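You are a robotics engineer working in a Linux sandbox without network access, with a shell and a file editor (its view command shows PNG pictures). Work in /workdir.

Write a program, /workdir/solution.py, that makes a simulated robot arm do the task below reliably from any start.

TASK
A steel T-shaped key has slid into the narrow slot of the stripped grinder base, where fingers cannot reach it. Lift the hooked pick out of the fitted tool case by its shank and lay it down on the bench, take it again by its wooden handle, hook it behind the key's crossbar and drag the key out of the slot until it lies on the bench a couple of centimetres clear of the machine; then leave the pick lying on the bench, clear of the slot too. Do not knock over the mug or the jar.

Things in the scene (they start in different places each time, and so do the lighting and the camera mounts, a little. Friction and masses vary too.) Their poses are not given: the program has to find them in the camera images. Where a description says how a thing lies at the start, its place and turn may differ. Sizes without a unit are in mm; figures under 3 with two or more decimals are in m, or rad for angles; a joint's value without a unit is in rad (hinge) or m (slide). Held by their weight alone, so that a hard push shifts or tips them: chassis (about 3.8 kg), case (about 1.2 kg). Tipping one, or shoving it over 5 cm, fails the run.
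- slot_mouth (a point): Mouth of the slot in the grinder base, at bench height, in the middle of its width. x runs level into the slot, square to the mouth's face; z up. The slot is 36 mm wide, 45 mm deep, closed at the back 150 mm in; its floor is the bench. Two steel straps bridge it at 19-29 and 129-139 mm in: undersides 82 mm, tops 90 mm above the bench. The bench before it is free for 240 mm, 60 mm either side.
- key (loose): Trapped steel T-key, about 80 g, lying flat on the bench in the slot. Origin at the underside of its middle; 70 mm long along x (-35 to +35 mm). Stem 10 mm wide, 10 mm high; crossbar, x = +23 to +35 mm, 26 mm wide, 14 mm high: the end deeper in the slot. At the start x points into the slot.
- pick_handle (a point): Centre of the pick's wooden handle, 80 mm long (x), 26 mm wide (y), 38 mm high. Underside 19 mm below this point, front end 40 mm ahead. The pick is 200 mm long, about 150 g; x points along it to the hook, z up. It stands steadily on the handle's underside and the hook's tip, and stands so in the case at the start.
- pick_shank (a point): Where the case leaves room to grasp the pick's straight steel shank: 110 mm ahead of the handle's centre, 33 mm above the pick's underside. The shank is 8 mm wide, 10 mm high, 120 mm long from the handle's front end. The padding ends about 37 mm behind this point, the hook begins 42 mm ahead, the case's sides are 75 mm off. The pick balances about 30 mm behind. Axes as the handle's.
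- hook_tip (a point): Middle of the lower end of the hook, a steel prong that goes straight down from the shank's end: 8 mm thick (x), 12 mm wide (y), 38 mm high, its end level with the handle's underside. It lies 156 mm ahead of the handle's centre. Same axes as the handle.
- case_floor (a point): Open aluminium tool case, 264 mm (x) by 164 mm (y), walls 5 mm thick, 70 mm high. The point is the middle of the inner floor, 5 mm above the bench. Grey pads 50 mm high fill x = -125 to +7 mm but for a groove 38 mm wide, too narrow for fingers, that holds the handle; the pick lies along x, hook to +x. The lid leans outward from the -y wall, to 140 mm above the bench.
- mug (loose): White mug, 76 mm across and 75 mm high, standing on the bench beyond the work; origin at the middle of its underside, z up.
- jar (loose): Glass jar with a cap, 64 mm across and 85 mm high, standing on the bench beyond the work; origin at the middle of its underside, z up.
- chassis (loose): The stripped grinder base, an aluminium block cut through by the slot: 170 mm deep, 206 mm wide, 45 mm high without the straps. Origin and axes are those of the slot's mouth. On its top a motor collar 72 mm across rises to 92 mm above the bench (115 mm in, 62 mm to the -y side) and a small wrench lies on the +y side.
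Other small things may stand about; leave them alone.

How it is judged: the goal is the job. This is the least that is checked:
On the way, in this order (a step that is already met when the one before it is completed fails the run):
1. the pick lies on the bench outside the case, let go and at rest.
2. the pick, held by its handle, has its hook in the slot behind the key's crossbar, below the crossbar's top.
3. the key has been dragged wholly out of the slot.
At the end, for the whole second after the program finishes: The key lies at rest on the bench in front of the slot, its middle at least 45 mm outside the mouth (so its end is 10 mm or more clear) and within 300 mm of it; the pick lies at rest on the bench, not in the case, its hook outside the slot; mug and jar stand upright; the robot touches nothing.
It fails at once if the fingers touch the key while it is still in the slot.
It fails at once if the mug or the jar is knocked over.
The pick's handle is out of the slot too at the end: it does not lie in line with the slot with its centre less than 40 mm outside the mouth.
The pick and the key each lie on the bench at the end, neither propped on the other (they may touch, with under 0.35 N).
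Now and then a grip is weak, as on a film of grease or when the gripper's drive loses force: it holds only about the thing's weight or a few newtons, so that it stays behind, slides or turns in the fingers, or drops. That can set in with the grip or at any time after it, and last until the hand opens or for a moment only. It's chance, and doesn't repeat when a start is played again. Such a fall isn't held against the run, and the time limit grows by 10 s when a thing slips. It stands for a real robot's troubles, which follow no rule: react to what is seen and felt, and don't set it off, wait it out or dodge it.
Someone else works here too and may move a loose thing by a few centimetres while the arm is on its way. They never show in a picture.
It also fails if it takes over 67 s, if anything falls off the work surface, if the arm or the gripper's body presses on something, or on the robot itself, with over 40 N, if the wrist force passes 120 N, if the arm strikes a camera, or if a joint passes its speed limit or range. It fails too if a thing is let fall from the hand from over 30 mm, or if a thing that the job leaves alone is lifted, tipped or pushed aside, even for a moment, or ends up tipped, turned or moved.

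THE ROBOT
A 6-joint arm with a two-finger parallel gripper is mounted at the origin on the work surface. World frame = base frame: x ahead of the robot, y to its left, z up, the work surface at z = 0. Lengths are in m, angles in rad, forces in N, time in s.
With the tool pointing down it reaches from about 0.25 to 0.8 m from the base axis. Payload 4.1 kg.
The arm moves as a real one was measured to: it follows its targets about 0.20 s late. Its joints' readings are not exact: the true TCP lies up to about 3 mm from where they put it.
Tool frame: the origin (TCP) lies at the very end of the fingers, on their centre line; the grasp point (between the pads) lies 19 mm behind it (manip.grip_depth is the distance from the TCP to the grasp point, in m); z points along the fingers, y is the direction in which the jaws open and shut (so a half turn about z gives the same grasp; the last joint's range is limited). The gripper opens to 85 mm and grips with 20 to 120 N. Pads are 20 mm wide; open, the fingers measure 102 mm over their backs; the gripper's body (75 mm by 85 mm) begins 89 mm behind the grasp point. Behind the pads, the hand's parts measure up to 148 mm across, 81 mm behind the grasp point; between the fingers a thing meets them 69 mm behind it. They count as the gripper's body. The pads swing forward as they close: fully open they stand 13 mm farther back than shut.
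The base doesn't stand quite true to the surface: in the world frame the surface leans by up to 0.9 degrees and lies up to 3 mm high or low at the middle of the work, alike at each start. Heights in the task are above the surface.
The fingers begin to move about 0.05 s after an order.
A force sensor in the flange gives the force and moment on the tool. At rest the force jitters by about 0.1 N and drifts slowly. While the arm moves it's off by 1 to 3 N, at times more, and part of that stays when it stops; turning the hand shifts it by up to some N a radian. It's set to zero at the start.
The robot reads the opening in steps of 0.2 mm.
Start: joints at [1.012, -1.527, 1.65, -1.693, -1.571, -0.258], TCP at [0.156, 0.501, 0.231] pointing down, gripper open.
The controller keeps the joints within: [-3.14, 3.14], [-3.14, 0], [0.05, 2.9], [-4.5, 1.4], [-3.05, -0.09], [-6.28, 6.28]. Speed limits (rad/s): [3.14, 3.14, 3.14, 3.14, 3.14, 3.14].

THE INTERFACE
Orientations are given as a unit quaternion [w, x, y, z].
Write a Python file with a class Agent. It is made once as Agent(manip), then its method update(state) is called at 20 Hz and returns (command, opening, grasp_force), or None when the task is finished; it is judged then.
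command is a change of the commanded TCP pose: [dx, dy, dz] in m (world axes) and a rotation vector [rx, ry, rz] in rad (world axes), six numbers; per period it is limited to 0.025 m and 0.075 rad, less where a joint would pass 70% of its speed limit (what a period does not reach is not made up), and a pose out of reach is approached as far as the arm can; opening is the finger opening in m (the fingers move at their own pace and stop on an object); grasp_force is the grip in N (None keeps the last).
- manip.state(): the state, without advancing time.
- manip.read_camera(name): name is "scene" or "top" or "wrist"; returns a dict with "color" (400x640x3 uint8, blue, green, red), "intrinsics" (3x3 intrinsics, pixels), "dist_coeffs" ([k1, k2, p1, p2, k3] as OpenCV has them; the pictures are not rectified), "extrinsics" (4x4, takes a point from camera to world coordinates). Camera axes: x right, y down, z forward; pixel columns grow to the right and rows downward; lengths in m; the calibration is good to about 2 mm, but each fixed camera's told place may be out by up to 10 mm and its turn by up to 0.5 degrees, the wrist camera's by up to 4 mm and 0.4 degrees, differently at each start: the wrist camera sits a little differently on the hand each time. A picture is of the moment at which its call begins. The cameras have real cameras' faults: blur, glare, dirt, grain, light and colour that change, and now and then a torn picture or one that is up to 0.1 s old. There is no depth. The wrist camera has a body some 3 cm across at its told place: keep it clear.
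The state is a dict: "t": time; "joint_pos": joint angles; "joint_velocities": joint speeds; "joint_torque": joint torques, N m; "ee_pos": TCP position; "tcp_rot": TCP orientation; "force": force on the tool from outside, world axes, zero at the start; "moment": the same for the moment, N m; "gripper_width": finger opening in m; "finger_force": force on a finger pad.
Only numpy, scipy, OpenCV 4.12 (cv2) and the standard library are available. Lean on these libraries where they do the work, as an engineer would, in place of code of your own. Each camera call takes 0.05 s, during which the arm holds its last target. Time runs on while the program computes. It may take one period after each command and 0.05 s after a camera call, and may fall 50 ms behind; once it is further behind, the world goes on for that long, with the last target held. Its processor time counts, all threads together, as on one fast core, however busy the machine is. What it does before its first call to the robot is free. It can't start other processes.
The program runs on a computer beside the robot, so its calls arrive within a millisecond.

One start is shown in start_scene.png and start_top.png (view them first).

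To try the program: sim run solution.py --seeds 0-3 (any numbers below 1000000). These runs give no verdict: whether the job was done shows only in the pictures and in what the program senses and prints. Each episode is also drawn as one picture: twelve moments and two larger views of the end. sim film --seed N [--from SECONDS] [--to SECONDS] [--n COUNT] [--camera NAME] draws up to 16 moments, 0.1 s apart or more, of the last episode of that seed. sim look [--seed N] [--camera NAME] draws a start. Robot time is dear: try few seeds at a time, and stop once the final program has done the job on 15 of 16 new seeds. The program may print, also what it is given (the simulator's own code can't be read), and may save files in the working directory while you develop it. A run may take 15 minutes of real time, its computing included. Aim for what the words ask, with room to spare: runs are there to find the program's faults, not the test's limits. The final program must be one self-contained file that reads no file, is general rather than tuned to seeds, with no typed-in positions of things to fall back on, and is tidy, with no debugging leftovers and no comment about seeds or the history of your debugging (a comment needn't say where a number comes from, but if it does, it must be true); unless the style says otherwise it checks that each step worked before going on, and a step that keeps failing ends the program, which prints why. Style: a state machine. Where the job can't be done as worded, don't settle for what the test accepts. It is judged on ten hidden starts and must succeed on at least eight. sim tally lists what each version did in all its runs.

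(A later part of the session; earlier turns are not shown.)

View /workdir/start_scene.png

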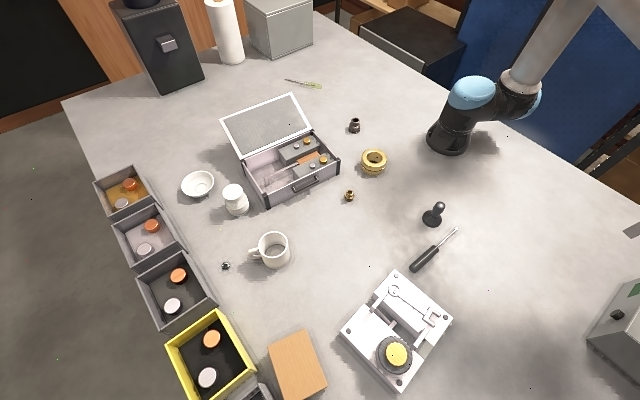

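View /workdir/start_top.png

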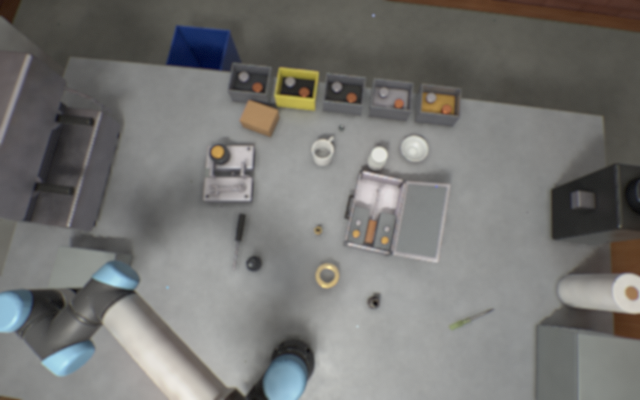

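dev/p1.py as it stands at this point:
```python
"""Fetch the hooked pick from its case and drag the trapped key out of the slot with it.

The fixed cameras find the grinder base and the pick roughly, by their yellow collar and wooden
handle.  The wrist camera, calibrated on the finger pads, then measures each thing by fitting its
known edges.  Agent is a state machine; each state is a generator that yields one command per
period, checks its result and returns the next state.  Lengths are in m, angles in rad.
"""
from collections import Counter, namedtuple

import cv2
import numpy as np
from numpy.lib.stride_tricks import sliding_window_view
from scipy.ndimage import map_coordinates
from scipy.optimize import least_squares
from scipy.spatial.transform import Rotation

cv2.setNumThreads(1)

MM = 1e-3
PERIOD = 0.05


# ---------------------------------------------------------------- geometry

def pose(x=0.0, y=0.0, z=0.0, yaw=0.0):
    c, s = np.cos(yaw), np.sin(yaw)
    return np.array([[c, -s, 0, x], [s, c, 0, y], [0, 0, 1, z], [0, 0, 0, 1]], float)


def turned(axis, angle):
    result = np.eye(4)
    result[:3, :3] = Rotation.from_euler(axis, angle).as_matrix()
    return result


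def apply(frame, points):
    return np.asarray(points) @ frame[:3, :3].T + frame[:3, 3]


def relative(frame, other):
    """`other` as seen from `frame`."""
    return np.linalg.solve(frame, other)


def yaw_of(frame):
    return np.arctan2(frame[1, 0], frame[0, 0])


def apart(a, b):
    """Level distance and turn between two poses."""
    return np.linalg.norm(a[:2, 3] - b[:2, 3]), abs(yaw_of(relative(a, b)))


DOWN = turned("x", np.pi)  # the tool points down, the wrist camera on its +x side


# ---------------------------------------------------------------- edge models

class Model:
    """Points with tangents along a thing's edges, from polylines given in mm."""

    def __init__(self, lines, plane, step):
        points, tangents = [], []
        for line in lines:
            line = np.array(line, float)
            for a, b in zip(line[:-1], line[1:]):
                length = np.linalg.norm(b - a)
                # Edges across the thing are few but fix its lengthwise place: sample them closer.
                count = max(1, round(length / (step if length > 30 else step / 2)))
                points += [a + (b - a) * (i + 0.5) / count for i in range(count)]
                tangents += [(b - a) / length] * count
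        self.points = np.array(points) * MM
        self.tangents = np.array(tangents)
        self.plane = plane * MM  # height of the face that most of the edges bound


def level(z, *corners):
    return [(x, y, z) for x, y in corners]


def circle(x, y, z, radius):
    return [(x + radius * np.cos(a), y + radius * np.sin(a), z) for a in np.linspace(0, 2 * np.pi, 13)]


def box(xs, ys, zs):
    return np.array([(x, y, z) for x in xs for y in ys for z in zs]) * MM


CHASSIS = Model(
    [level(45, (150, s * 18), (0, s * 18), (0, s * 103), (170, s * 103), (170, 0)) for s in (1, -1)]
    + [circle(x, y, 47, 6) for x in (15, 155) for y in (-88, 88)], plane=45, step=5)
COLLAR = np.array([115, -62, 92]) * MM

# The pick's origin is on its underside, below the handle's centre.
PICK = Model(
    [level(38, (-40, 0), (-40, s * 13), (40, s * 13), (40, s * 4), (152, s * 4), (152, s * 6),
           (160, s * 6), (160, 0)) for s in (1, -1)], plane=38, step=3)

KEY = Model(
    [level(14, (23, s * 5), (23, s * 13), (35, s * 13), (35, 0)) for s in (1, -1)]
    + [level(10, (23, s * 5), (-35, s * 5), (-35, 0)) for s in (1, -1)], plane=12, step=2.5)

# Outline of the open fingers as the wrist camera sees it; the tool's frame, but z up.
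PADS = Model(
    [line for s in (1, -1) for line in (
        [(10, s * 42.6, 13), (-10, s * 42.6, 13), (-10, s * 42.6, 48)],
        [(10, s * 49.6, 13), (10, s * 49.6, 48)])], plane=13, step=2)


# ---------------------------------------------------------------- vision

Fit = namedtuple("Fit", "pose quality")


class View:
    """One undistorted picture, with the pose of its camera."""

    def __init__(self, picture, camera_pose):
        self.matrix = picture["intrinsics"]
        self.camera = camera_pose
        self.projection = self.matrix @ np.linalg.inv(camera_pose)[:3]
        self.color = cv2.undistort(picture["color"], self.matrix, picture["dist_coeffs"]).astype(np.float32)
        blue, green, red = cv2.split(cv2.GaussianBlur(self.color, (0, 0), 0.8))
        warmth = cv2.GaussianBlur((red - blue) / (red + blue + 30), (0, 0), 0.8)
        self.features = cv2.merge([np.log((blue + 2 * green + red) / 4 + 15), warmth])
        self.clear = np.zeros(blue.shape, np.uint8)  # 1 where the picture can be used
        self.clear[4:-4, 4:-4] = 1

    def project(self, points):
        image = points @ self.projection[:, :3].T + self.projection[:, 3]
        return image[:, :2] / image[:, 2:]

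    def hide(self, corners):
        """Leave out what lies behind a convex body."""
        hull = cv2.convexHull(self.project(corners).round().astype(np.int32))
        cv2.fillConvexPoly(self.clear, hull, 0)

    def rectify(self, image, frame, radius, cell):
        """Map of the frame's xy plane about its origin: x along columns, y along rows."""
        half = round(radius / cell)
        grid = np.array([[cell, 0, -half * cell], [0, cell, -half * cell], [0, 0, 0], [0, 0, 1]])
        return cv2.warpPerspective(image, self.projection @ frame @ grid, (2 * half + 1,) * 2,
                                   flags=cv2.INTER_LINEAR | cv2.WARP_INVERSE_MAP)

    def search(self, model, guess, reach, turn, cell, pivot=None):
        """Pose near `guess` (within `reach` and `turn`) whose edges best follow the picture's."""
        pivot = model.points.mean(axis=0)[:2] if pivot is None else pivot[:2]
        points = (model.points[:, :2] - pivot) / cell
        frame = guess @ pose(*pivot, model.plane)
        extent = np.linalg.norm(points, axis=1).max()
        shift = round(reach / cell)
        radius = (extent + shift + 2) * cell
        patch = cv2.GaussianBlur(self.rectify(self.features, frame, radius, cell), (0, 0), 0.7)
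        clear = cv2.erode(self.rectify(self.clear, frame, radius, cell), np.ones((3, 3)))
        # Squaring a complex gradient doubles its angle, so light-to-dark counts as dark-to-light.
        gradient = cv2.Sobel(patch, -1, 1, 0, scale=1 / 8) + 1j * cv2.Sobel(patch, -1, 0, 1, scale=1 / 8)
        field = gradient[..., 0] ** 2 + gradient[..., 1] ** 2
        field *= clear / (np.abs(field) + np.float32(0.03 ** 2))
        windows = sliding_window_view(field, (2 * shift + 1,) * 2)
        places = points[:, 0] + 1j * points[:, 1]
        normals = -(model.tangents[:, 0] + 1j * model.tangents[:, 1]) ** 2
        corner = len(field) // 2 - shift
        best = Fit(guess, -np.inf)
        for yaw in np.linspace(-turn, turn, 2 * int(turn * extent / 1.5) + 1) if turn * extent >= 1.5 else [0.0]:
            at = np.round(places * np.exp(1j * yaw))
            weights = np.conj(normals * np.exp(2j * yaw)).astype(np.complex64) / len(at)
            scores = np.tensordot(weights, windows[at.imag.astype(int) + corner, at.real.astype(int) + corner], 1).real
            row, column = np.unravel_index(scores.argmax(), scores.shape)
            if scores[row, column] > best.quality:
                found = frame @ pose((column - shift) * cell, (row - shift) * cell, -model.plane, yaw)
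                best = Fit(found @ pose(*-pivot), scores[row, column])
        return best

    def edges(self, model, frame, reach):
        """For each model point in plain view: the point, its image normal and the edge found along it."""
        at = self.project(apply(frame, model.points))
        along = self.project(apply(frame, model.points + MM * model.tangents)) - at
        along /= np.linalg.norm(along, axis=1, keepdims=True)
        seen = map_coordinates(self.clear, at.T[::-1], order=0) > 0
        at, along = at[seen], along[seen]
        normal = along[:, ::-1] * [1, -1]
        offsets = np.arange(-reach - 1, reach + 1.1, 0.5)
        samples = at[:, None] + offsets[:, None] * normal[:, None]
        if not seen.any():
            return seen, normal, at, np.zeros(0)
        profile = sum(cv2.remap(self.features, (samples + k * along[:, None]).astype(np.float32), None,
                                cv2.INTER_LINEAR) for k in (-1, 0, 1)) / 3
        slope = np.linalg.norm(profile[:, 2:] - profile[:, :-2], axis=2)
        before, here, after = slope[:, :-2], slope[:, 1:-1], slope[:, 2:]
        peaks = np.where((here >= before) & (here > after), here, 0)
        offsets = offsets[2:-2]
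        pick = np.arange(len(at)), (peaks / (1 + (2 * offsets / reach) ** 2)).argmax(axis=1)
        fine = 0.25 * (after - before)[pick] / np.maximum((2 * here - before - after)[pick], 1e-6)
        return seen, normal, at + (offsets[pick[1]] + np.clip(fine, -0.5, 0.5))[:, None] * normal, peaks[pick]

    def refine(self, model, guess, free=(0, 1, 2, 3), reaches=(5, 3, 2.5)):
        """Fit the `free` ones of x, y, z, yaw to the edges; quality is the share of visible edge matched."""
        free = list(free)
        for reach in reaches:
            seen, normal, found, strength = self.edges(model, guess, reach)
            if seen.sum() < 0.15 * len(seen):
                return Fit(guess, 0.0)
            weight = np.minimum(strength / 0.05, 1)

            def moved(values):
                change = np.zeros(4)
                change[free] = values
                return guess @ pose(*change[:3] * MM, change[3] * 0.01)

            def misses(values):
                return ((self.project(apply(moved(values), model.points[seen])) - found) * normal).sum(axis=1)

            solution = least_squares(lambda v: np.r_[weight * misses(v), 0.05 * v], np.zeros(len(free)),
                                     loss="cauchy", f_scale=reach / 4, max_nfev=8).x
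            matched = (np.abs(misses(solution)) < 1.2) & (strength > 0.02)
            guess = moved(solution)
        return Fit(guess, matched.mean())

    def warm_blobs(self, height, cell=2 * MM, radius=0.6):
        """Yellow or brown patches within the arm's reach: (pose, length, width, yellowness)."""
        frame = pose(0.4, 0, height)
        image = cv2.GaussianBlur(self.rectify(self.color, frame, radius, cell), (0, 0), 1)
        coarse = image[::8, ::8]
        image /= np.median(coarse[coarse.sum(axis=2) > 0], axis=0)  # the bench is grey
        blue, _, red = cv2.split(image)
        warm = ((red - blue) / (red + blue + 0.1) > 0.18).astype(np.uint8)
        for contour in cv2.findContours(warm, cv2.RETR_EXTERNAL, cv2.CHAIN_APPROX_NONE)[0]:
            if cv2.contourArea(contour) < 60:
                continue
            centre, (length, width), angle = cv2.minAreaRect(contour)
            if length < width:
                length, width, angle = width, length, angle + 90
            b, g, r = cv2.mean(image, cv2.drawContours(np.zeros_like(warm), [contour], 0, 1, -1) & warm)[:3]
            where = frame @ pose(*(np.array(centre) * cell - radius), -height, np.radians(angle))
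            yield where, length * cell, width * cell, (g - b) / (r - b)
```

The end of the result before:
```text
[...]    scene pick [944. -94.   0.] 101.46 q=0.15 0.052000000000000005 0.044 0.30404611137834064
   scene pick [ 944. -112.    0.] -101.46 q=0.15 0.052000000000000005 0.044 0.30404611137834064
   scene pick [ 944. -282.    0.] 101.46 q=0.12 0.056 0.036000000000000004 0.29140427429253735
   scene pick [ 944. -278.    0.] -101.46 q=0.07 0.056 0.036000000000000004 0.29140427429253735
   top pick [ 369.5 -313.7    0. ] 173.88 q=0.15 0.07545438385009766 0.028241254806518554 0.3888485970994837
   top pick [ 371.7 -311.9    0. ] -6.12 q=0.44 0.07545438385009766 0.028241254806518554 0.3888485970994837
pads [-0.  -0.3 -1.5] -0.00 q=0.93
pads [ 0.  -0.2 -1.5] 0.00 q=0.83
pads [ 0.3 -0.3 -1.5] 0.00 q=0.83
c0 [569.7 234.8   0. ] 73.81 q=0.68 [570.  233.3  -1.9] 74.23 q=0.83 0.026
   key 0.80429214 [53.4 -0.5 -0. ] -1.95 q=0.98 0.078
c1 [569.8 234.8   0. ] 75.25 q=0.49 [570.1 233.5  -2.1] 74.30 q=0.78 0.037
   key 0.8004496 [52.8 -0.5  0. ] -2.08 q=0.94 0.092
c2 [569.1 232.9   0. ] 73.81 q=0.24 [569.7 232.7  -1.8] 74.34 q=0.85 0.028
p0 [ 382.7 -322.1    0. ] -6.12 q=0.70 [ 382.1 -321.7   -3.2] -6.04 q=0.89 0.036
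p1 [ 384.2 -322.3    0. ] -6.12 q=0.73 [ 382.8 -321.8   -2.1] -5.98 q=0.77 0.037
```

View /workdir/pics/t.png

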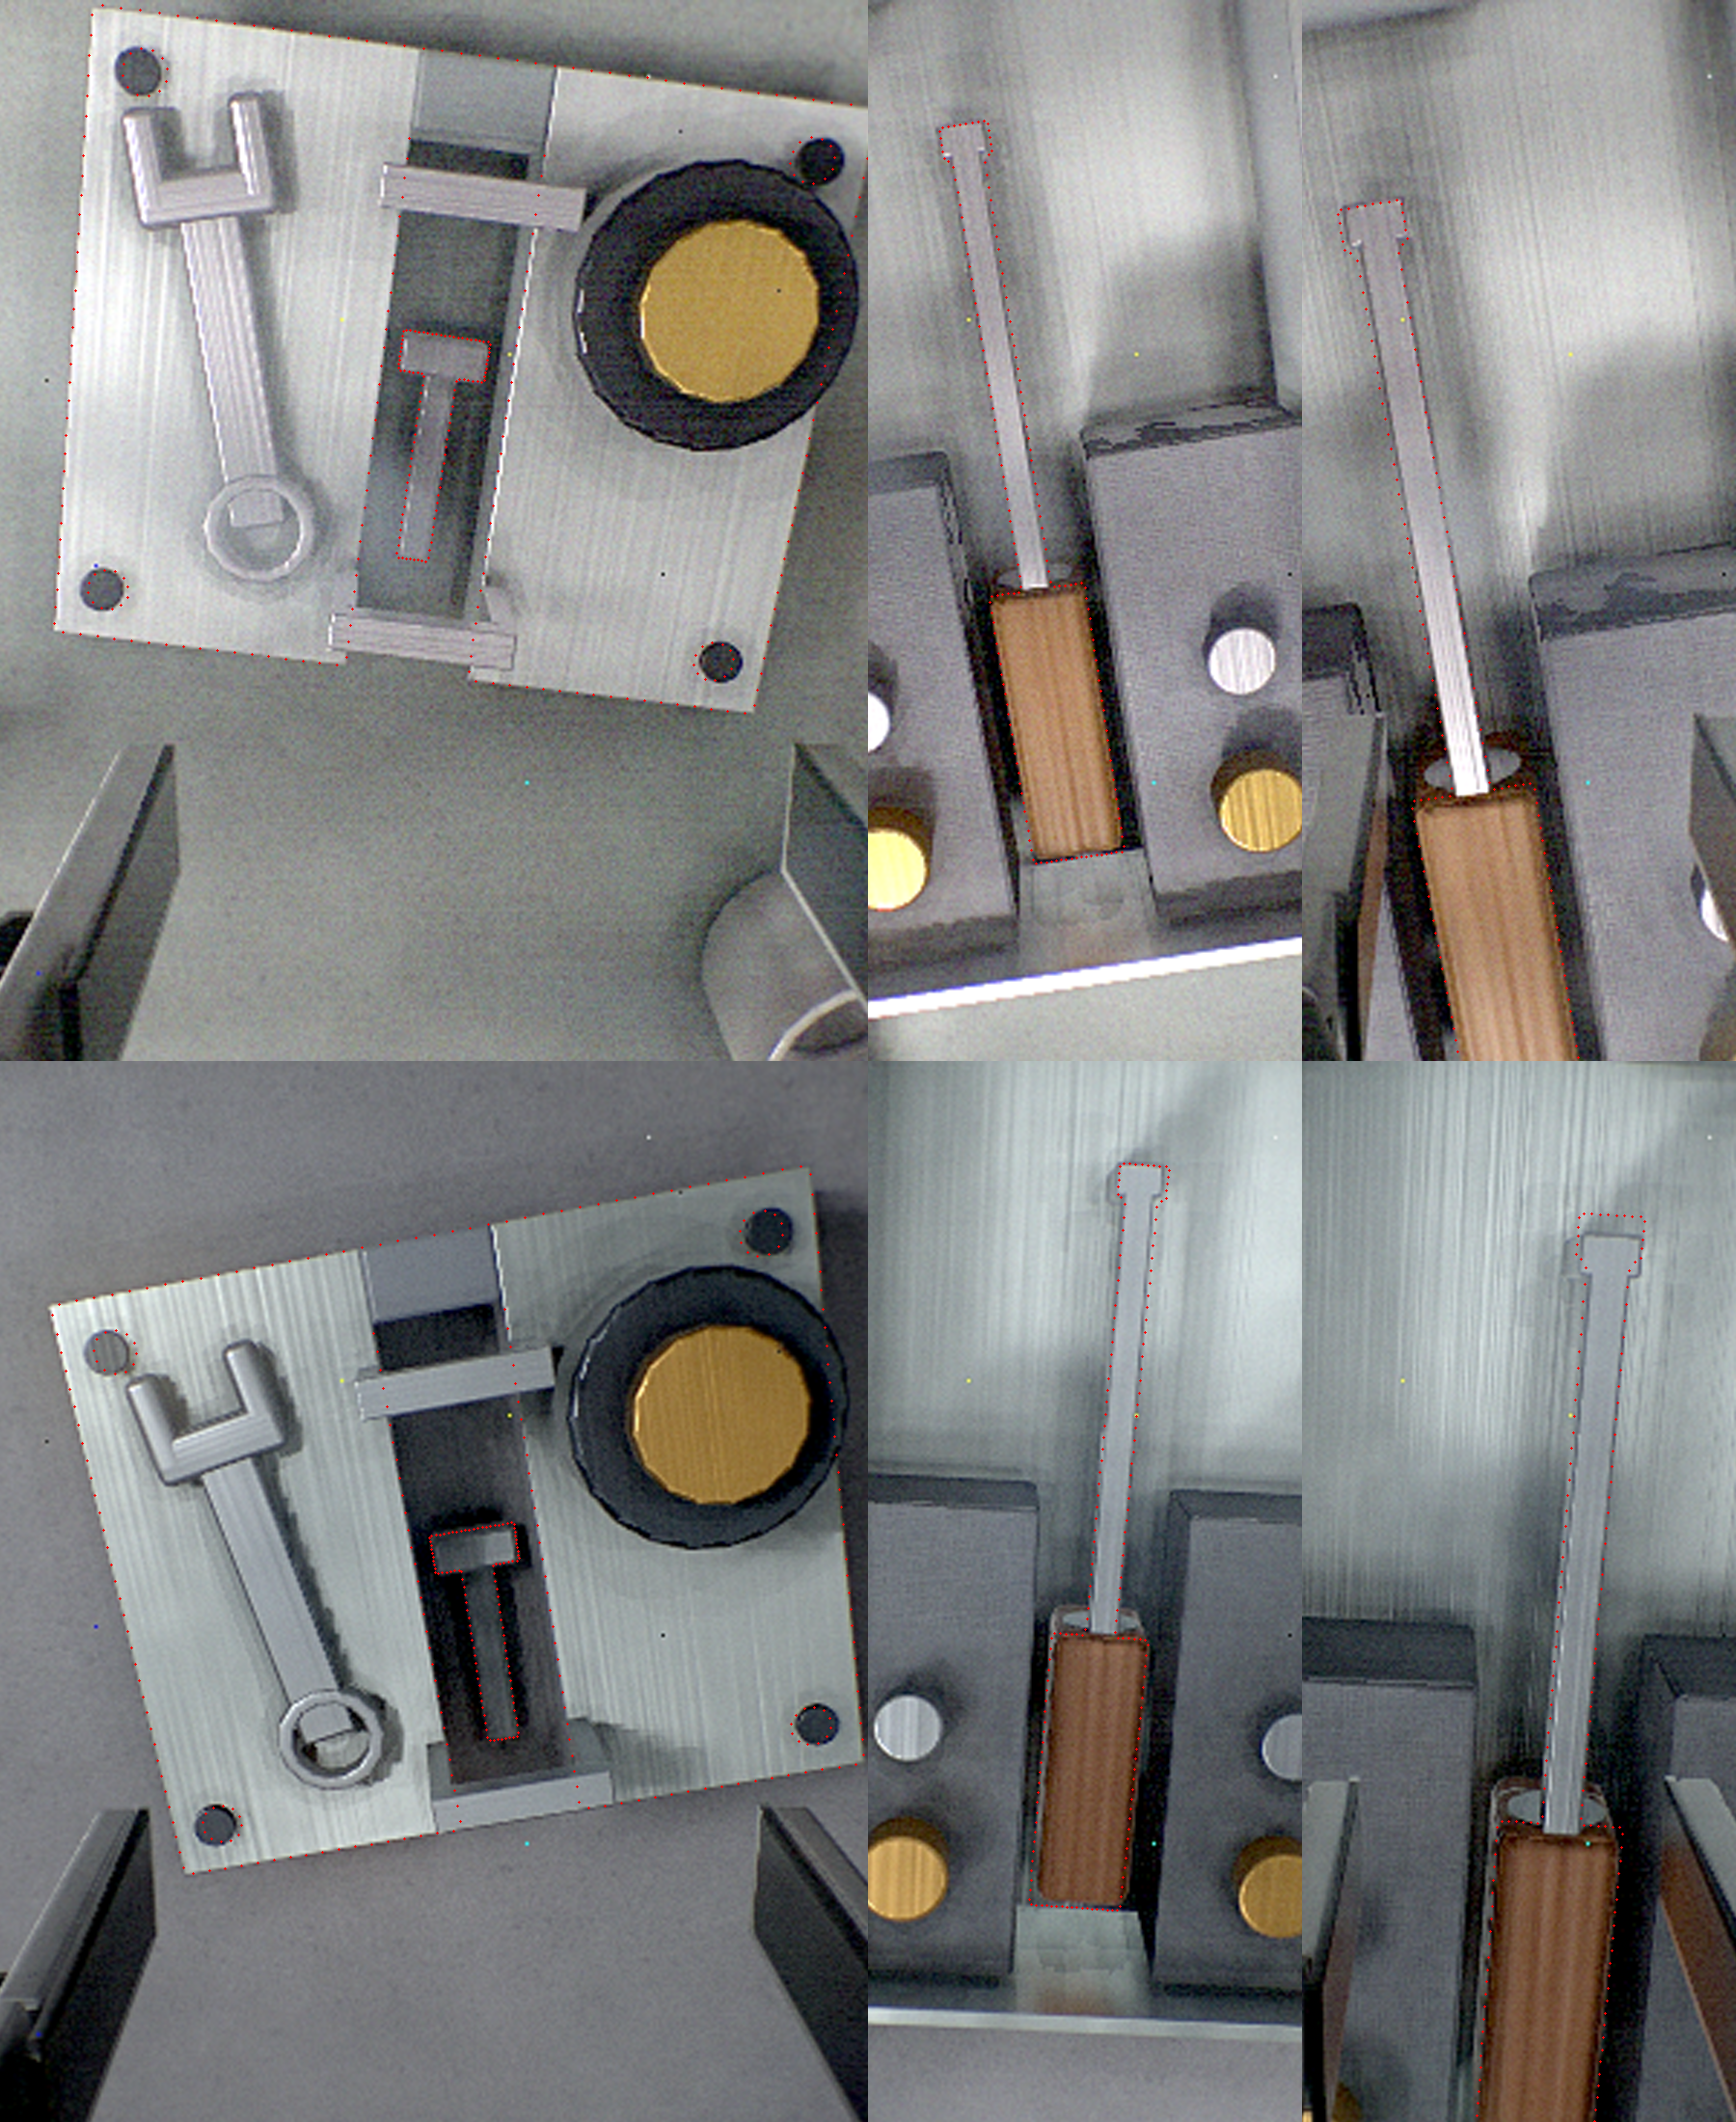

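```bash
cd /workdir; python3 - <<'E'
s=open('dev/p1.py').read()
s=s.replace("for x in (15, 155) for y in (-88, 88)]","for x in (14, 156) for y in (-89, 89)]")
s=s.replace("""(-40, 0), (-40, s * 13), (40, s * 13), (40, s * 4)""","""(-39.5, 0), (-39.5, s * 12.5), (39.5, s * 12.5), (39.5, s * 4)""")
s=s.replace("(10, s * 42.6, 13), (-10, s * 42.6, 13), (-10, s * 42.6, 48)","(10, s * 42.5, 13), (-10, s * 42.5, 13), (-10, s * 42.5, 48)").replace("49.6","49.5")
s=s.replace('''(within `reach` and `turn`) whose edges best follow the picture's."""''','''whose edges best follow the picture's, within `reach` (x, y) and `turn`."""''')
s=s.replace("""        shift = round(reach / cell)
        radius = (extent + shift + 2) * cell""","""        shift = np.round(np.broadcast_to(reach, 2) / cell).astype(int)
        radius = (extent + shift.max() + 2) * cell""")
s=s.replace("(2 * shift + 1,) * 2)\n        places","2 * shift[::-1] + 1)\n        places")
s=s.replace("""windows[at.imag.astype(int) + corner, at.real.astype(int) + corner], 1).real""","""windows[at.imag.astype(int) + corner[1], at.real.astype(int) + corner[0]], 1).real""")
s=s.replace("pose((column - shift) * cell, (row - shift) * cell, -model.plane, yaw)","pose(*([column, row] - shift) * cell, -model.plane, yaw)")
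open('dev/p1.py','w').write(s)
E
cat > dev/p2.py <<'E'


class Eyes:
    """The cameras, and the wrist camera's calibration."""

    def __init__(self, manip, arm):
        self.manip, self.arm = manip, arm
        self.mount_shifts = []

    def fixed(self, name):
        picture = self.manip.read_camera(name)
        return View(picture, picture["extrinsics"])

    def wrist(self):
        picture = self.manip.read_camera("wrist")
        hand, camera = self.arm.hand, picture["extrinsics"].copy()
        if self.mount_shifts:
            camera[:3, 3] += hand[:3, :3] @ np.median(self.mount_shifts, axis=0)
        view = View(picture, camera)
        half = self.arm.width / 2 / MM
        for side in (1, -1):
            view.hide(apply(hand, box((-12, 12), (side * (half - 1), side * (half + 9)), (0, 60))))
            view.hide(apply(hand, box((-20, 20), (side * half, side * (half + 35)), (50, 100))))
        return view

    def calibrate(self):
        """Find where the wrist camera really sits from where it sees the wide-open fingers."""
        picture = self.manip.read_camera("wrist")
        view = View(picture, relative(self.arm.hand, picture["extrinsics"]))
        fit = view.search(PADS, np.eye(4), 7 * MM, 0, 0.5 * MM)
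        fit = view.refine(PADS, fit.pose, free=(0, 1, 2), reaches=(6, 4, 2.5))
        if fit.quality > 0.6:
            self.mount_shifts.append(-fit.pose[:3, 3])

    def spot_chassis(self):
        """Rough pose of the chassis, looked for around each yellow disc."""
        fits = []
        for name in ("scene", "top"):
            view = self.fixed(name)
            fits += [view.search(CHASSIS, where @ pose(*-COLLAR[:2]), 12 * MM, np.pi, 3 * MM, COLLAR)
                     for where, length, width, yellowness in view.warm_blobs(COLLAR[2])
                     if width > 30 * MM and length < 65 * MM and yellowness > 0.5]
        return best_of(fits, 0.33)

    def spot_pick(self):
        """Rough pose of the pick, looked for around each brown bar."""
        fits = []
        for name in ("scene", "top"):
            view = self.fixed(name)
            fits += [view.search(PICK, where @ pose(yaw=yaw), 10 * MM, 0.15, 2 * MM, np.zeros(2))
                     for where, length, width, yellowness in view.warm_blobs(PICK.plane)
                     if 50 * MM < length < 105 * MM and width < 0.62 * length and yellowness < 0.5
                     and np.linalg.norm(where[:2, 3]) < REACH
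                     for yaw in (0, np.pi)]
        return best_of(fits, 0.15)

    def watch_chassis(self, near):
        """Pose of the chassis as the scene camera has it; good for telling how far it has moved."""
        view = self.fixed("scene")
        fit = view.search(CHASSIS, near, 60 * MM, 0.25, 3 * MM)
        return best_of([view.refine(CHASSIS, fit.pose, free=(0, 1, 3), reaches=(3, 2))], 0.5)

    def measure(self, fitter, least, pictures=4):
        """The pose on which two wrist pictures agree, so that one faulty picture does no harm."""
        found = []
        for _ in range(pictures):
            fit = fitter(self.wrist())
            if fit.quality < least:
                continue
            for earlier in found:
                distance, turn = apart(earlier, fit.pose)
                if distance < 2.5 * MM and turn < 0.04:
                    step = relative(earlier, fit.pose)
                    return earlier @ pose(*step[:3, 3] / 2, yaw_of(step) / 2)
            found.append(fit.pose)
        return None


def best_of(fits, least):
    best = max(fits, key=lambda fit: fit.quality, default=None)
    return best.pose if best is not None and best.quality >= least else None


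def fit_chassis(view, near):
    return view.refine(CHASSIS, view.search(CHASSIS, near, 60 * MM, 0.25, 2.5 * MM).pose, reaches=(6, 4, 2.5))


def fit_pick(view, near, reach, turn, free=(0, 1, 3)):
    rough = view.search(PICK, near, reach, turn, 1.5 * MM)
    close = view.search(PICK, rough.pose, (5 * MM, 2 * MM), 0.02, 0.7 * MM)
    return Fit(view.refine(PICK, close.pose, free, reaches=(4, 2.5)).pose, rough.quality)


def fit_key(view, near, reach, turn):
    rough = view.search(KEY, near, reach, turn, 1 * MM)
    return Fit(view.refine(KEY, rough.pose, free=(0, 1, 3), reaches=(3, 2.5)).pose, rough.quality)


# ---------------------------------------------------------------- motion

class Arm:
    """Motions as generators of commands.  `hand` is the tool's frame with z up."""

    def __init__(self):
        self.target = None
        self.opening, self.grip = OPEN, None

    def sense(self, state):
        tool = pose(*state["ee_pos"])
        tool[:3, :3] = Rotation.from_quat(state["tcp_rot"], scalar_first=True).as_matrix()
        self.hand = tool @ DOWN
        self.time = state["t"]
        self.force, self.moment = np.array(state["force"]), np.array(state["moment"])
        self.width = state["gripper_width"]
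        self.still = np.abs(state["joint_velocities"]).max() < 0.012
        if self.target is None:
            self.target = self.hand

    def command(self, target):
        turn = Rotation.from_matrix(target[:3, :3] @ self.target[:3, :3].T).as_rotvec()
        shift = target[:3, 3] - self.target[:3, 3]
        self.target = target
        return np.r_[shift, turn], self.opening, self.grip

    def wait(self, seconds):
        for _ in range(round(seconds / PERIOD)):
            yield self.command(self.target)

    def move(self, goal, speed=0.4, stop=None, within=0.4 * MM):
        """Go straight to `goal`, until `within` of it.  Returns False if `stop()` ended the move."""
        start = self.target
        shift = goal[:3, 3] - start[:3, 3]
        turn = Rotation.from_matrix(goal[:3, :3] @ start[:3, :3].T).as_rotvec()
        cruise = max(np.linalg.norm(shift) / speed, np.linalg.norm(turn) / TURN_SPEED, PERIOD)
        ramp = np.hanning(2 + max(1, round(min(np.linalg.norm(shift) / cruise / ACCELERATION
                                               + np.linalg.norm(turn) / cruise / 5, 0.5) / PERIOD)))[1:-1]
        pace = np.convolve(np.ones(int(np.ceil(cruise / PERIOD))), ramp)
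        for share in np.cumsum(pace) / pace.sum():
            if stop and stop():
                return (yield from self.halt())
            step = pose(*start[:3, 3] + share * shift)
            step[:3, :3] = Rotation.from_rotvec(share * turn).as_matrix() @ start[:3, :3]
            yield self.command(step)
        for _ in range(20):
            if stop and stop():
                return (yield from self.halt())
            distance = np.linalg.norm(self.hand[:3, 3] - goal[:3, 3])
            if distance < within and apart(self.hand, goal)[1] < 5 * within:
                return True
            yield self.command(self.target)
        self.target = self.hand  # the controller left out part of the way
        return True

    def halt(self):
        """Take the target back to where the arm is now."""
        here = self.hand
        shift = here[:3, 3] - self.target[:3, 3]
        for left in range(int(np.linalg.norm(shift) / 0.02), 0, -1):
            step = self.target.copy()
            step[:3, 3] += (here[:3, 3] - step[:3, 3]) / (left + 1)
            yield self.command(step)
        yield self.command(here)
        yield from self.wait(0.3)
        return False

    def rise(self, height, **how):
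        """Go straight up to `height`, unless already above it."""
        climb = height - self.target[2, 3]
        if climb <= 0:
            return True
        return (yield from self.move(pose(z=climb) @ self.target, **{"speed": 0.25, "within": 12 * MM, **how}))

    def fingers(self, opening, grip=None):
        """Open or close, and wait for the fingers to stop."""
        self.opening, self.grip = opening, grip
        yield from self.wait(0.15)
        for _ in range(30):
            before = self.width
            yield from self.wait(0.1)
            if abs(self.width - before) < 0.3 * MM:
                break

    def pushed(self, limit):
        """A test for the force having changed by more than `limit` from now."""
        before = self.force
        return lambda: np.linalg.norm(self.force - before) > limit


# ---------------------------------------------------------------- the job

class Failure(Exception):
    """A step cannot be done."""


class Agent:
    def __init__(self, manip):
        self.arm = Arm()
        self.eyes = Eyes(manip, self.arm)
        self.chassis = self.pick = self.key = None  # poses; the key's is in the chassis's frame
        self.watched = None  # the chassis as the scene camera had it when it was measured
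        self.case = None
        self.held = None  # the pick's pose in the hand
        self.look_in_hand = None
        self.setbacks = Counter()
        self.machine = self.run()

    def update(self, state):
        self.arm.sense(state)
        return next(self.machine, None)

    def run(self):
        state = self.survey
        try:
            while state is not None:
                print(f"{self.arm.time:5.1f} s  {state.__name__}")
                state = yield from state()
        except Failure as failure:
            print(f"Giving up: {failure}.")

    def setback(self, reason, state):
        """Note a failed step and name the state to go on with; the same failure too often ends the job."""
        print(f"{self.arm.time:5.1f} s  setback: {reason}")
        self.setbacks[reason] += 1
        if self.setbacks[reason] > RETRIES:
            raise Failure(f"{reason}, {RETRIES + 1} times")
        return state

    # ---- states: looking

    def survey(self):
        yield from self.arm.wait(0.1)
        self.eyes.calibrate()
        self.chassis, self.pick = self.eyes.spot_chassis(), self.eyes.spot_pick()
        if self.chassis is None or self.pick is None:
            return self.setback("the fixed cameras do not find both the chassis and the pick", self.survey)
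        return self.measure_slot

    def measure_slot(self):
        yield from self.look_from(self.chassis @ pose(35 * MM, -CAMERA_SIDE, 200 * MM))
        self.eyes.calibrate()
        chassis = self.eyes.measure(lambda view: fit_chassis(view, self.chassis), 0.55)
        if chassis is None:
            return self.setback("the wrist camera does not find the chassis", self.survey)
        offset, self.chassis = relative(self.chassis, chassis), chassis
        if self.case is None:
            self.watched = self.eyes.watch_chassis(chassis)
            return self.measure_pick
        if np.linalg.norm(offset[:2, 3]) > 15 * MM:
            return self.setback("the chassis has been moved", self.measure_slot)
        key = self.eyes.measure(lambda view: fit_key(view, chassis @ pose(40 * MM), (80 * MM, 12 * MM), 0.3), 0.45)
        if key is None:
            return self.setback("the key is not seen in the slot", self.inspect)
        self.key = relative(chassis, key)
        self.watched = self.eyes.watch_chassis(chassis)
        return self.measure_pick

    def measure_pick(self):
        yield from self.look_from(self.pick @ pose(65 * MM, -CAMERA_SIDE, 190 * MM))
        in_case = self.case is None or self.in_case(self.pick)
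        free = (0, 1, 2, 3) if in_case else (0, 1, 3)
        pick = self.eyes.measure(lambda view: fit_pick(view, self.pick, 55 * MM, 0.4, free), 0.45)
        if pick is None:
            return self.setback("the wrist camera does not find the pick", self.find_pick)
        self.pick = pick
        if self.case is None:
            self.case = pick @ CASE_FROM_PICK
        return self.grasp_shank if self.in_case(pick) else self.grasp_handle

    def find_pick(self):
        yield from self.look_from(self.chassis @ pose(35 * MM, -CAMERA_SIDE, 250 * MM))
        pick = self.eyes.spot_pick()
        if pick is None:
            return self.setback("the fixed cameras do not find the pick", self.find_pick)
        self.pick = pose(z=self.chassis[2, 3]) @ pick
        return self.measure_pick

    # ---- states: out of the case

    def grasp_shank(self):
        fault = yield from self.grasp(SHANK_GRASP, SHANK_WIDTH, 44 * MM, 70 * MM)
        return self.setback(fault, self.measure_pick) if fault else self.carry

    def carry(self):
        height = self.chassis[2, 3] + CARRY_HEIGHT + SHANK_GRASP[2, 3]
        lost = lambda: self.arm.width < SHANK_WIDTH / 2
        if (yield from self.arm.rise(height, stop=lost)):
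            self.follow_chassis()
            if (yield from self.arm.move(self.hand_for(-STAND_OFF, 0, CARRY_HEIGHT), stop=lost, within=5 * MM)):
                return self.lay_down
        return (yield from self.dropped())

    def lay_down(self):
        if self.follow_chassis():
            yield from self.arm.move(self.hand_for(-STAND_OFF, 0, CARRY_HEIGHT), within=5 * MM)
        self.slid()
        if not (yield from self.set_down(self.hand_for(-STAND_OFF, 0, 0), SHANK_WIDTH)):
            return (yield from self.dropped())
        return self.measure_slot

    # ---- states: out of the slot

    def grasp_handle(self):
        fault = yield from self.grasp(HANDLE_GRASP, HANDLE_WIDTH, 54 * MM, 55 * MM)
        return self.setback(fault, self.measure_pick) if fault else self.line_up

    def line_up(self):
        """Bring the hook before the mouth, high enough to pass over the key."""
        place = relative(self.chassis, self.pick)
        hook = apply(place, [HOOK_BACK, 0, 0])
        if self.in_slot(self.pick):
            yield from self.arm.move(pose(z=PASS_HEIGHT) @ self.arm.target, speed=0.1, within=2 * MM)
        else:
            in_lane = max(abs(hook[1]), abs(place[1, 3])) < LANE_HALF_WIDTH and place[0, 3] > -LANE_LENGTH
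            height = PASS_HEIGHT if in_lane else CARRY_HEIGHT
            yield from self.arm.move(pose(z=height) @ self.arm.target, speed=0.15, within=4 * MM)
            for z in sorted({height, PASS_HEIGHT}, reverse=True):
                yield from self.arm.move(self.hand_for(-STAND_OFF, self.hook_line(), z), speed=0.2, within=2 * MM)
        if self.slid():
            return self.setback("the pick slipped when lifted by its handle", self.let_go)
        if self.follow_chassis():
            return self.setback("the chassis has been moved", self.let_go)
        return self.insert

    def insert(self):
        pushed = self.arm.pushed(8)
        goal = self.hand_for(self.hook_depth(), self.hook_line(), PASS_HEIGHT)
        if not (yield from self.arm.move(goal, speed=0.12, stop=lambda: pushed() or self.slid(), within=1 * MM)):
            return self.setback("the pick slipped or was stopped on its way in", self.withdraw)
        return self.hook

    def hook(self):
        moment = self.arm.moment
        landed = lambda: np.linalg.norm(self.arm.moment - moment) > 0.4
        goal = self.hand_for(self.hook_depth(), self.hook_line(), DRAG_HEIGHT)
        if not (yield from self.arm.move(goal, speed=0.03, stop=landed, within=1 * MM)):
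            if self.arm.hand[2, 3] - goal[2, 3] > 3 * MM:
                return self.setback("the hook came down on the key", self.withdraw)
        return self.drag

    def drag(self):
        pushed = self.arm.pushed(15)
        goal = self.hand_for(-KEY_CLEARANCE, self.hook_line(), DRAG_HEIGHT)
        if not (yield from self.arm.move(goal, speed=0.1, stop=lambda: pushed() or self.slid(), within=1 * MM)):
            return self.setback("the pick slipped or jammed while dragging", self.let_go)
        return self.park

    def park(self):
        """Take the hook off the crossbar and swing it aside about the handle."""
        clear = self.hand_for(-KEY_CLEARANCE + 8 * MM, self.hook_line(), DRAG_HEIGHT)
        yield from self.arm.move(clear, speed=0.05, within=2 * MM)
        aside = clear @ pose(yaw=PARK_TURN)
        yield from self.arm.move(aside, within=2 * MM)
        yield from self.set_down(pose(z=-DRAG_HEIGHT) @ aside, HANDLE_WIDTH)
        return self.inspect

    def inspect(self):
        yield from self.look_from(self.chassis @ pose(-85 * MM, -CAMERA_SIDE, 220 * MM))
        pick = self.eyes.measure(lambda view: fit_pick(view, self.pick, 55 * MM, 0.4), 0.45)
        if pick is None:
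            return self.setback("the wrist camera does not find the pick", self.find_pick)
        self.pick = pick

        def fitter(view):
            view.hide(apply(pick, box((40, 162), (-7, 7), (28, 38))))
            view.hide(apply(pick, box((-42, 42), (-15, 15), (0, 38))))
            return fit_key(view, self.chassis @ pose(-70 * MM), (55 * MM, 35 * MM), 0.7)

        key = self.eyes.measure(fitter, 0.35)
        if key is None:
            return self.setback("the key is not seen in front of the slot", self.measure_slot)
        self.key = relative(self.chassis, key)
        clearance = -apply(self.key, KEY.points)[:, 0].max()
        if clearance < 17 * MM or self.in_slot(pick):
            return self.setback("the key or the pick is not clear of the machine", self.measure_pick)
        print(f"Done: the key lies {clearance / MM:.0f} mm clear of the machine.")
        return None

    # ---- states: recovery

    def withdraw(self):
        """Back out of the slot, over the key."""
        yield from self.arm.rise(self.hand_for(0, 0, PASS_HEIGHT)[2, 3], speed=0.1, within=3 * MM)
        yield from self.arm.move(self.hand_for(-STAND_OFF, self.hook_line(), PASS_HEIGHT), speed=0.12, within=2 * MM)
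        return self.let_go

    def let_go(self):
        """Put the pick down where it is, to look again and take a fresh grip."""
        goal = self.arm.target.copy()
        goal[2, 3] = self.hand_for(0, 0, 0)[2, 3]
        yield from self.set_down(goal, HANDLE_WIDTH)
        return self.measure_slot

    def dropped(self):
        self.pick = self.arm.hand @ self.held
        self.pick[2, 3] = self.chassis[2, 3]
        yield from self.arm.fingers(44 * MM)
        return self.setback("the pick slipped out of the fingers", self.measure_pick)

    # ---- steps shared by the states

    def look_from(self, hand):
        yield from self.arm.rise(TRAVEL_HEIGHT, within=40 * MM)
        self.arm.opening = OPEN
        yield from self.arm.move(hand)

    def grasp(self, grasp, width, opening, hover):
        """Close the fingers on the pick at `grasp`.  Returns what went wrong, if anything."""
        self.arm.opening = opening
        yield from self.arm.move(self.pick @ grasp @ pose(z=hover))
        pick = self.eyes.measure(lambda view: fit_pick(view, self.pick, (15 * MM, 10 * MM), 0.06), 0.3)
        if pick is None or apart(pick, self.pick)[0] > 7 * MM:
            return "the pick has been moved"
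        self.pick = pick
        if not (yield from self.arm.move(pick @ grasp, speed=0.1, stop=self.arm.pushed(10), within=1 * MM)):
            return "the fingers met something on their way down"
        yield from self.arm.fingers(0.0, GRIP)
        if abs(self.arm.width - width) > 3 * MM:
            yield from self.arm.fingers(opening)
            return "the fingers did not close on the pick"
        self.held = np.linalg.inv(grasp)
        self.look_in_hand = None
        self.slid()
        return None

    def set_down(self, goal, width):
        """Lower the pick until the bench is felt, and let go.  Returns False if it was lost before."""
        lost = lambda: self.arm.width < width / 2
        if self.arm.target[2, 3] > goal[2, 3] + 8 * MM:
            pushed = self.arm.pushed(10)
            yield from self.arm.move(pose(z=8 * MM) @ goal, speed=0.15, stop=lambda: lost() or pushed(), within=1.5 * MM)
        if lost():
            return False
        felt = not (yield from self.arm.move(pose(z=-7 * MM) @ goal, speed=0.012, stop=self.arm.pushed(3.5)))
        print("touch", felt, (self.arm.hand[2, 3] - goal[2, 3]) / MM)
        self.pick = self.arm.hand @ self.held
        self.pick[2, 3] = self.chassis[2, 3]
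        yield from self.arm.fingers(width + 22 * MM)
        return True

    def slid(self):
        self.eyes.wrist()
        return False

    def follow_chassis(self):
        """If the scene camera shows that the chassis has been moved, move its pose along and say so."""
        for _ in range(2):  # a second picture has to confirm it
            now = self.eyes.watch_chassis(self.chassis)
            if now is None or self.watched is None:
                return False
            distance, turn = apart(self.watched, now)
            if distance < 4 * MM and turn < 0.025:
                return False
        self.chassis = self.chassis @ pose(*relative(self.watched, now)[:2, 3], 0, yaw_of(relative(self.watched, now)))
        self.watched = now
        return True

    # ---- places

    def hand_for(self, x, y, z):
        """The hand's pose that has the pick along the slot, with the hook's back at (x, y, z) from the mouth."""
        return self.chassis @ pose(x - HOOK_BACK, y, z) @ np.linalg.inv(self.held)

    def hook_depth(self):
        return min(apply(self.key, KEY.points)[:, 0].max() + HOOK_GAP, DEEPEST)

    def hook_line(self):
        """Sideways place for the hook: behind the middle of the crossbar."""
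        leeway = 2 * MM if self.hook_depth() > HOOK_BACK - 43 * MM else 8 * MM  # less if the handle enters too
        return np.clip(apply(self.key, [35 * MM, 0, 0])[1], -leeway, leeway)

    def in_slot(self, pick):
        x, y, _ = apply(relative(self.chassis, pick), [160 * MM, 0, 0])
        return x > -5 * MM and abs(y) < 18 * MM

    def in_case(self, pick):
        x, y, _ = apply(relative(self.case, pick), [80 * MM, 0, 0])
        return abs(x) < 132 * MM and abs(y) < 82 * MM
E
cat > dev/consts.py <<'E'

# The robot
OPEN = 85 * MM
REACH = 0.8
CAMERA_SIDE = 11 * MM  # the wrist camera sits this far to the left of the fingers' centre line
ACCELERATION = 1.5
TURN_SPEED = 1.2
GRIP = 70.0
TRAVEL_HEIGHT = 170 * MM  # the empty hand clears the case's lid

# The pick
SHANK_WIDTH, HANDLE_WIDTH = 8 * MM, 26 * MM
HOOK_BACK = 152 * MM  # from the handle's centre to the face of the hook that pulls
SHANK_GRASP = pose(92 * MM, 0, 14 * MM)  # as near the balance point as the padding allows
HANDLE_GRASP = pose(0, 0, 7 * MM)
CASE_FROM_PICK = pose(66 * MM)

# The work, measured from the slot's mouth
LANE_LENGTH, LANE_HALF_WIDTH = 240 * MM, 55 * MM  # the free bench before the slot
STAND_OFF = 33 * MM  # the hook's back when the pick waits before the slot
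CARRY_HEIGHT = 100 * MM  # over the case's wall, the mug and the jar
PASS_HEIGHT = 28 * MM  # midway between the crossbar below and the straps above
DRAG_HEIGHT = 5 * MM
HOOK_GAP = 12 * MM  # the hook comes down this far behind the crossbar
DEEPEST = 135 * MM
KEY_CLEARANCE = 35 * MM
PARK_TURN = 0.25

RETRIES = 3
E
cat > dev/build.sh <<'E'
python3 - <<'P'
s=open('/workdir/dev/p1.py').read()
m="\n\n\n# ---------------------------------------------------------------- edge models"
s=s.replace(m,"\n\n\n# ---------------------------------------------------------------- settings\n"+open('/workdir/dev/consts.py').read().rstrip()+m)
open('/workdir/solution.py','w').write(s+open('/workdir/dev/p2.py').read())
P
E
cat > dev/rec_tail.py <<'E'

# ---- dev recorder
import pickle, time as _t
_Agent=Agent
def _sh(p): return None if p is None else '[%.1f %.1f %.1f | %.1f]'%(*p[:3,3]*1e3,np.degrees(yaw_of(p)))
class _M:
    def __init__(s,m): s.m=m; s.frames=[]; s.st=None
    def read_camera(s,n):
        c=s.m.read_camera(n); s.frames.append(dict(c,name=n,state=s.st,held=s.a.held,pick=s.a.pick,chassis=s.a.chassis,shift=list(s.a.eyes.mount_shifts))); return c
    def state(s): return s.m.state()
_meas=Eyes.measure
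def _measure(self,fitter,least,*a,**k):
    q=[]
    def f(v):
        r=fitter(v); q.append(round(float(r.quality),2)); return r
    r=_meas(self,f,least,*a,**k); print('        m',q,_sh(r)); return r
Eyes.measure=_measure
class Agent(_Agent):
    def __init__(s,m):
        s.M=_M(m); s.M.a=s; super().__init__(s.M); s.log=[]; s.saved=False
    def update(s,st):
        s.M.st=st; s.log.append((st,s.arm.target))
        r=super().update(st)
        if r is None or (st['t']>65 and not s.saved):
            s.saved=True
            name='%d'%([f for f in s.M.frames if f['name']=='top'][0]['extrinsics'][0,3]*1e6)
            print('rec',name,'shift',np.round(np.array(s.eyes.mount_shifts)*1e3,1).tolist(),'key',_sh(s.key))
            pickle.dump((s.M.frames,s.log),open('/workdir/r/'+name+'.pk','wb'))
        return r
E
mkdir -p r; sh dev/build.sh; cat solution.py dev/rec_tail.py > dev/rec.py; sim run dev/rec.py --seeds 0-1
```

```text
seed 0: ran (23.65 s, 0.05 s of it while the program computed)
  peaks (forces smoothed over 0.04 s; joint_speed as a share of its limit): {'wrist_N': 4.28, 'joint_speed': 0.29}
  printed:
      0.0 s  survey
      0.1 s  measure_slot
            m [0.79, 0.79] [460.9 95.2 -2.0 | 72.4]
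      2.4 s  measure_pick
            m [0.61, 0.61] [369.2 -390.5 1.9 | -13.6]
      4.9 s  grasp_shank
            m [0.49, 0.49, 0.49] [372.3 -390.8 1.9 | -13.7]
      8.2 s  setback: the fingers did not close on the pick
      8.2 s  measure_pick
            m [0.65, 0.66] [370.3 -390.0 2.9 | -13.6]
      9.7 s  grasp_shank
            m [0.48, 0.48] [371.6 -390.3 2.9 | -13.6]
     12.9 s  setback: the fingers did not close on the pick
     12.9 s  measure_pick
            m [0.64, 0.66] [370.6 -389.7 3.2 | -13.6]
     14.4 s  grasp_shank
            m [0.48, 0.49] [371.7 -389.9 3.2 | -13.6]
     17.6 s  setback: the fingers did not close on the pick
     17.6 s  measure_pick
            m [0.66, 0.66] [370.6 -389.3 3.0 | -13.6]
     19.1 s  grasp_shank
            m [0.49, 0.49, 0.49] [373.1 -390.1 3.0 | -13.3]
     22.4 s  setback: the fingers did not close on the pick
    Giving up: the fingers did not close on the pick, 4 times.
    rec 301742 shift [[2.6, 1.2, -3.0], [2.3, 1.2, -3.0]] key None
seed 1: ran (23.6 s)
  peaks (forces smoothed over 0.04 s; joint_speed as a share of its limit): {'wrist_N': 4.55, 'joint_speed': 0.33}
  printed:
      0.0 s  survey
      0.1 s  measure_slot
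            m [0.87, 0.86] [598.6 288.1 -2.4 | 100.1]
      2.4 s  measure_pick
            m [0.77, 0.76] [457.0 -221.5 -2.1 | -3.7]
      5.0 s  grasp_shank
            m [0.58, 0.58] [456.5 -221.3 -2.1 | -3.4]
      8.2 s  setback: the fingers did not close on the pick
      8.2 s  measure_pick
            m [0.75, 0.75] [456.8 -221.8 -2.7 | -3.6]
      9.7 s  grasp_shank
            m [0.57, 0.57] [456.5 -222.1 -2.7 | -2.9]
     12.9 s  setback: the fingers did not close on the pick
     12.9 s  measure_pick
            m [0.75, 0.75] [456.7 -222.1 -2.9 | -3.3]
     14.4 s  grasp_shank
            m [0.59, 0.59] [456.5 -221.8 -2.9 | -3.1]
     17.6 s  setback: the fingers did not close on the pick
     17.6 s  measure_pick
            m [0.76, 0.75] [456.6 -222.2 -3.1 | -3.3]
     19.1 s  grasp_shank
            m [0.58, 0.57] [456.5 -221.7 -3.1 | -3.4]
     22.3 s  setback: the fingers did not close on the pick
    Giving up: the fingers did not close on the pick, 4 times.
    rec 296065 shift [[2.4, -2.5, -2.6], [1.7, -2.6, -3.0]] key None
seed 0 drawn, picture: /workdir/pics/film_11_0.png
seed 1 drawn, picture: /workdir/pics/film_11_1.png
2 run
```

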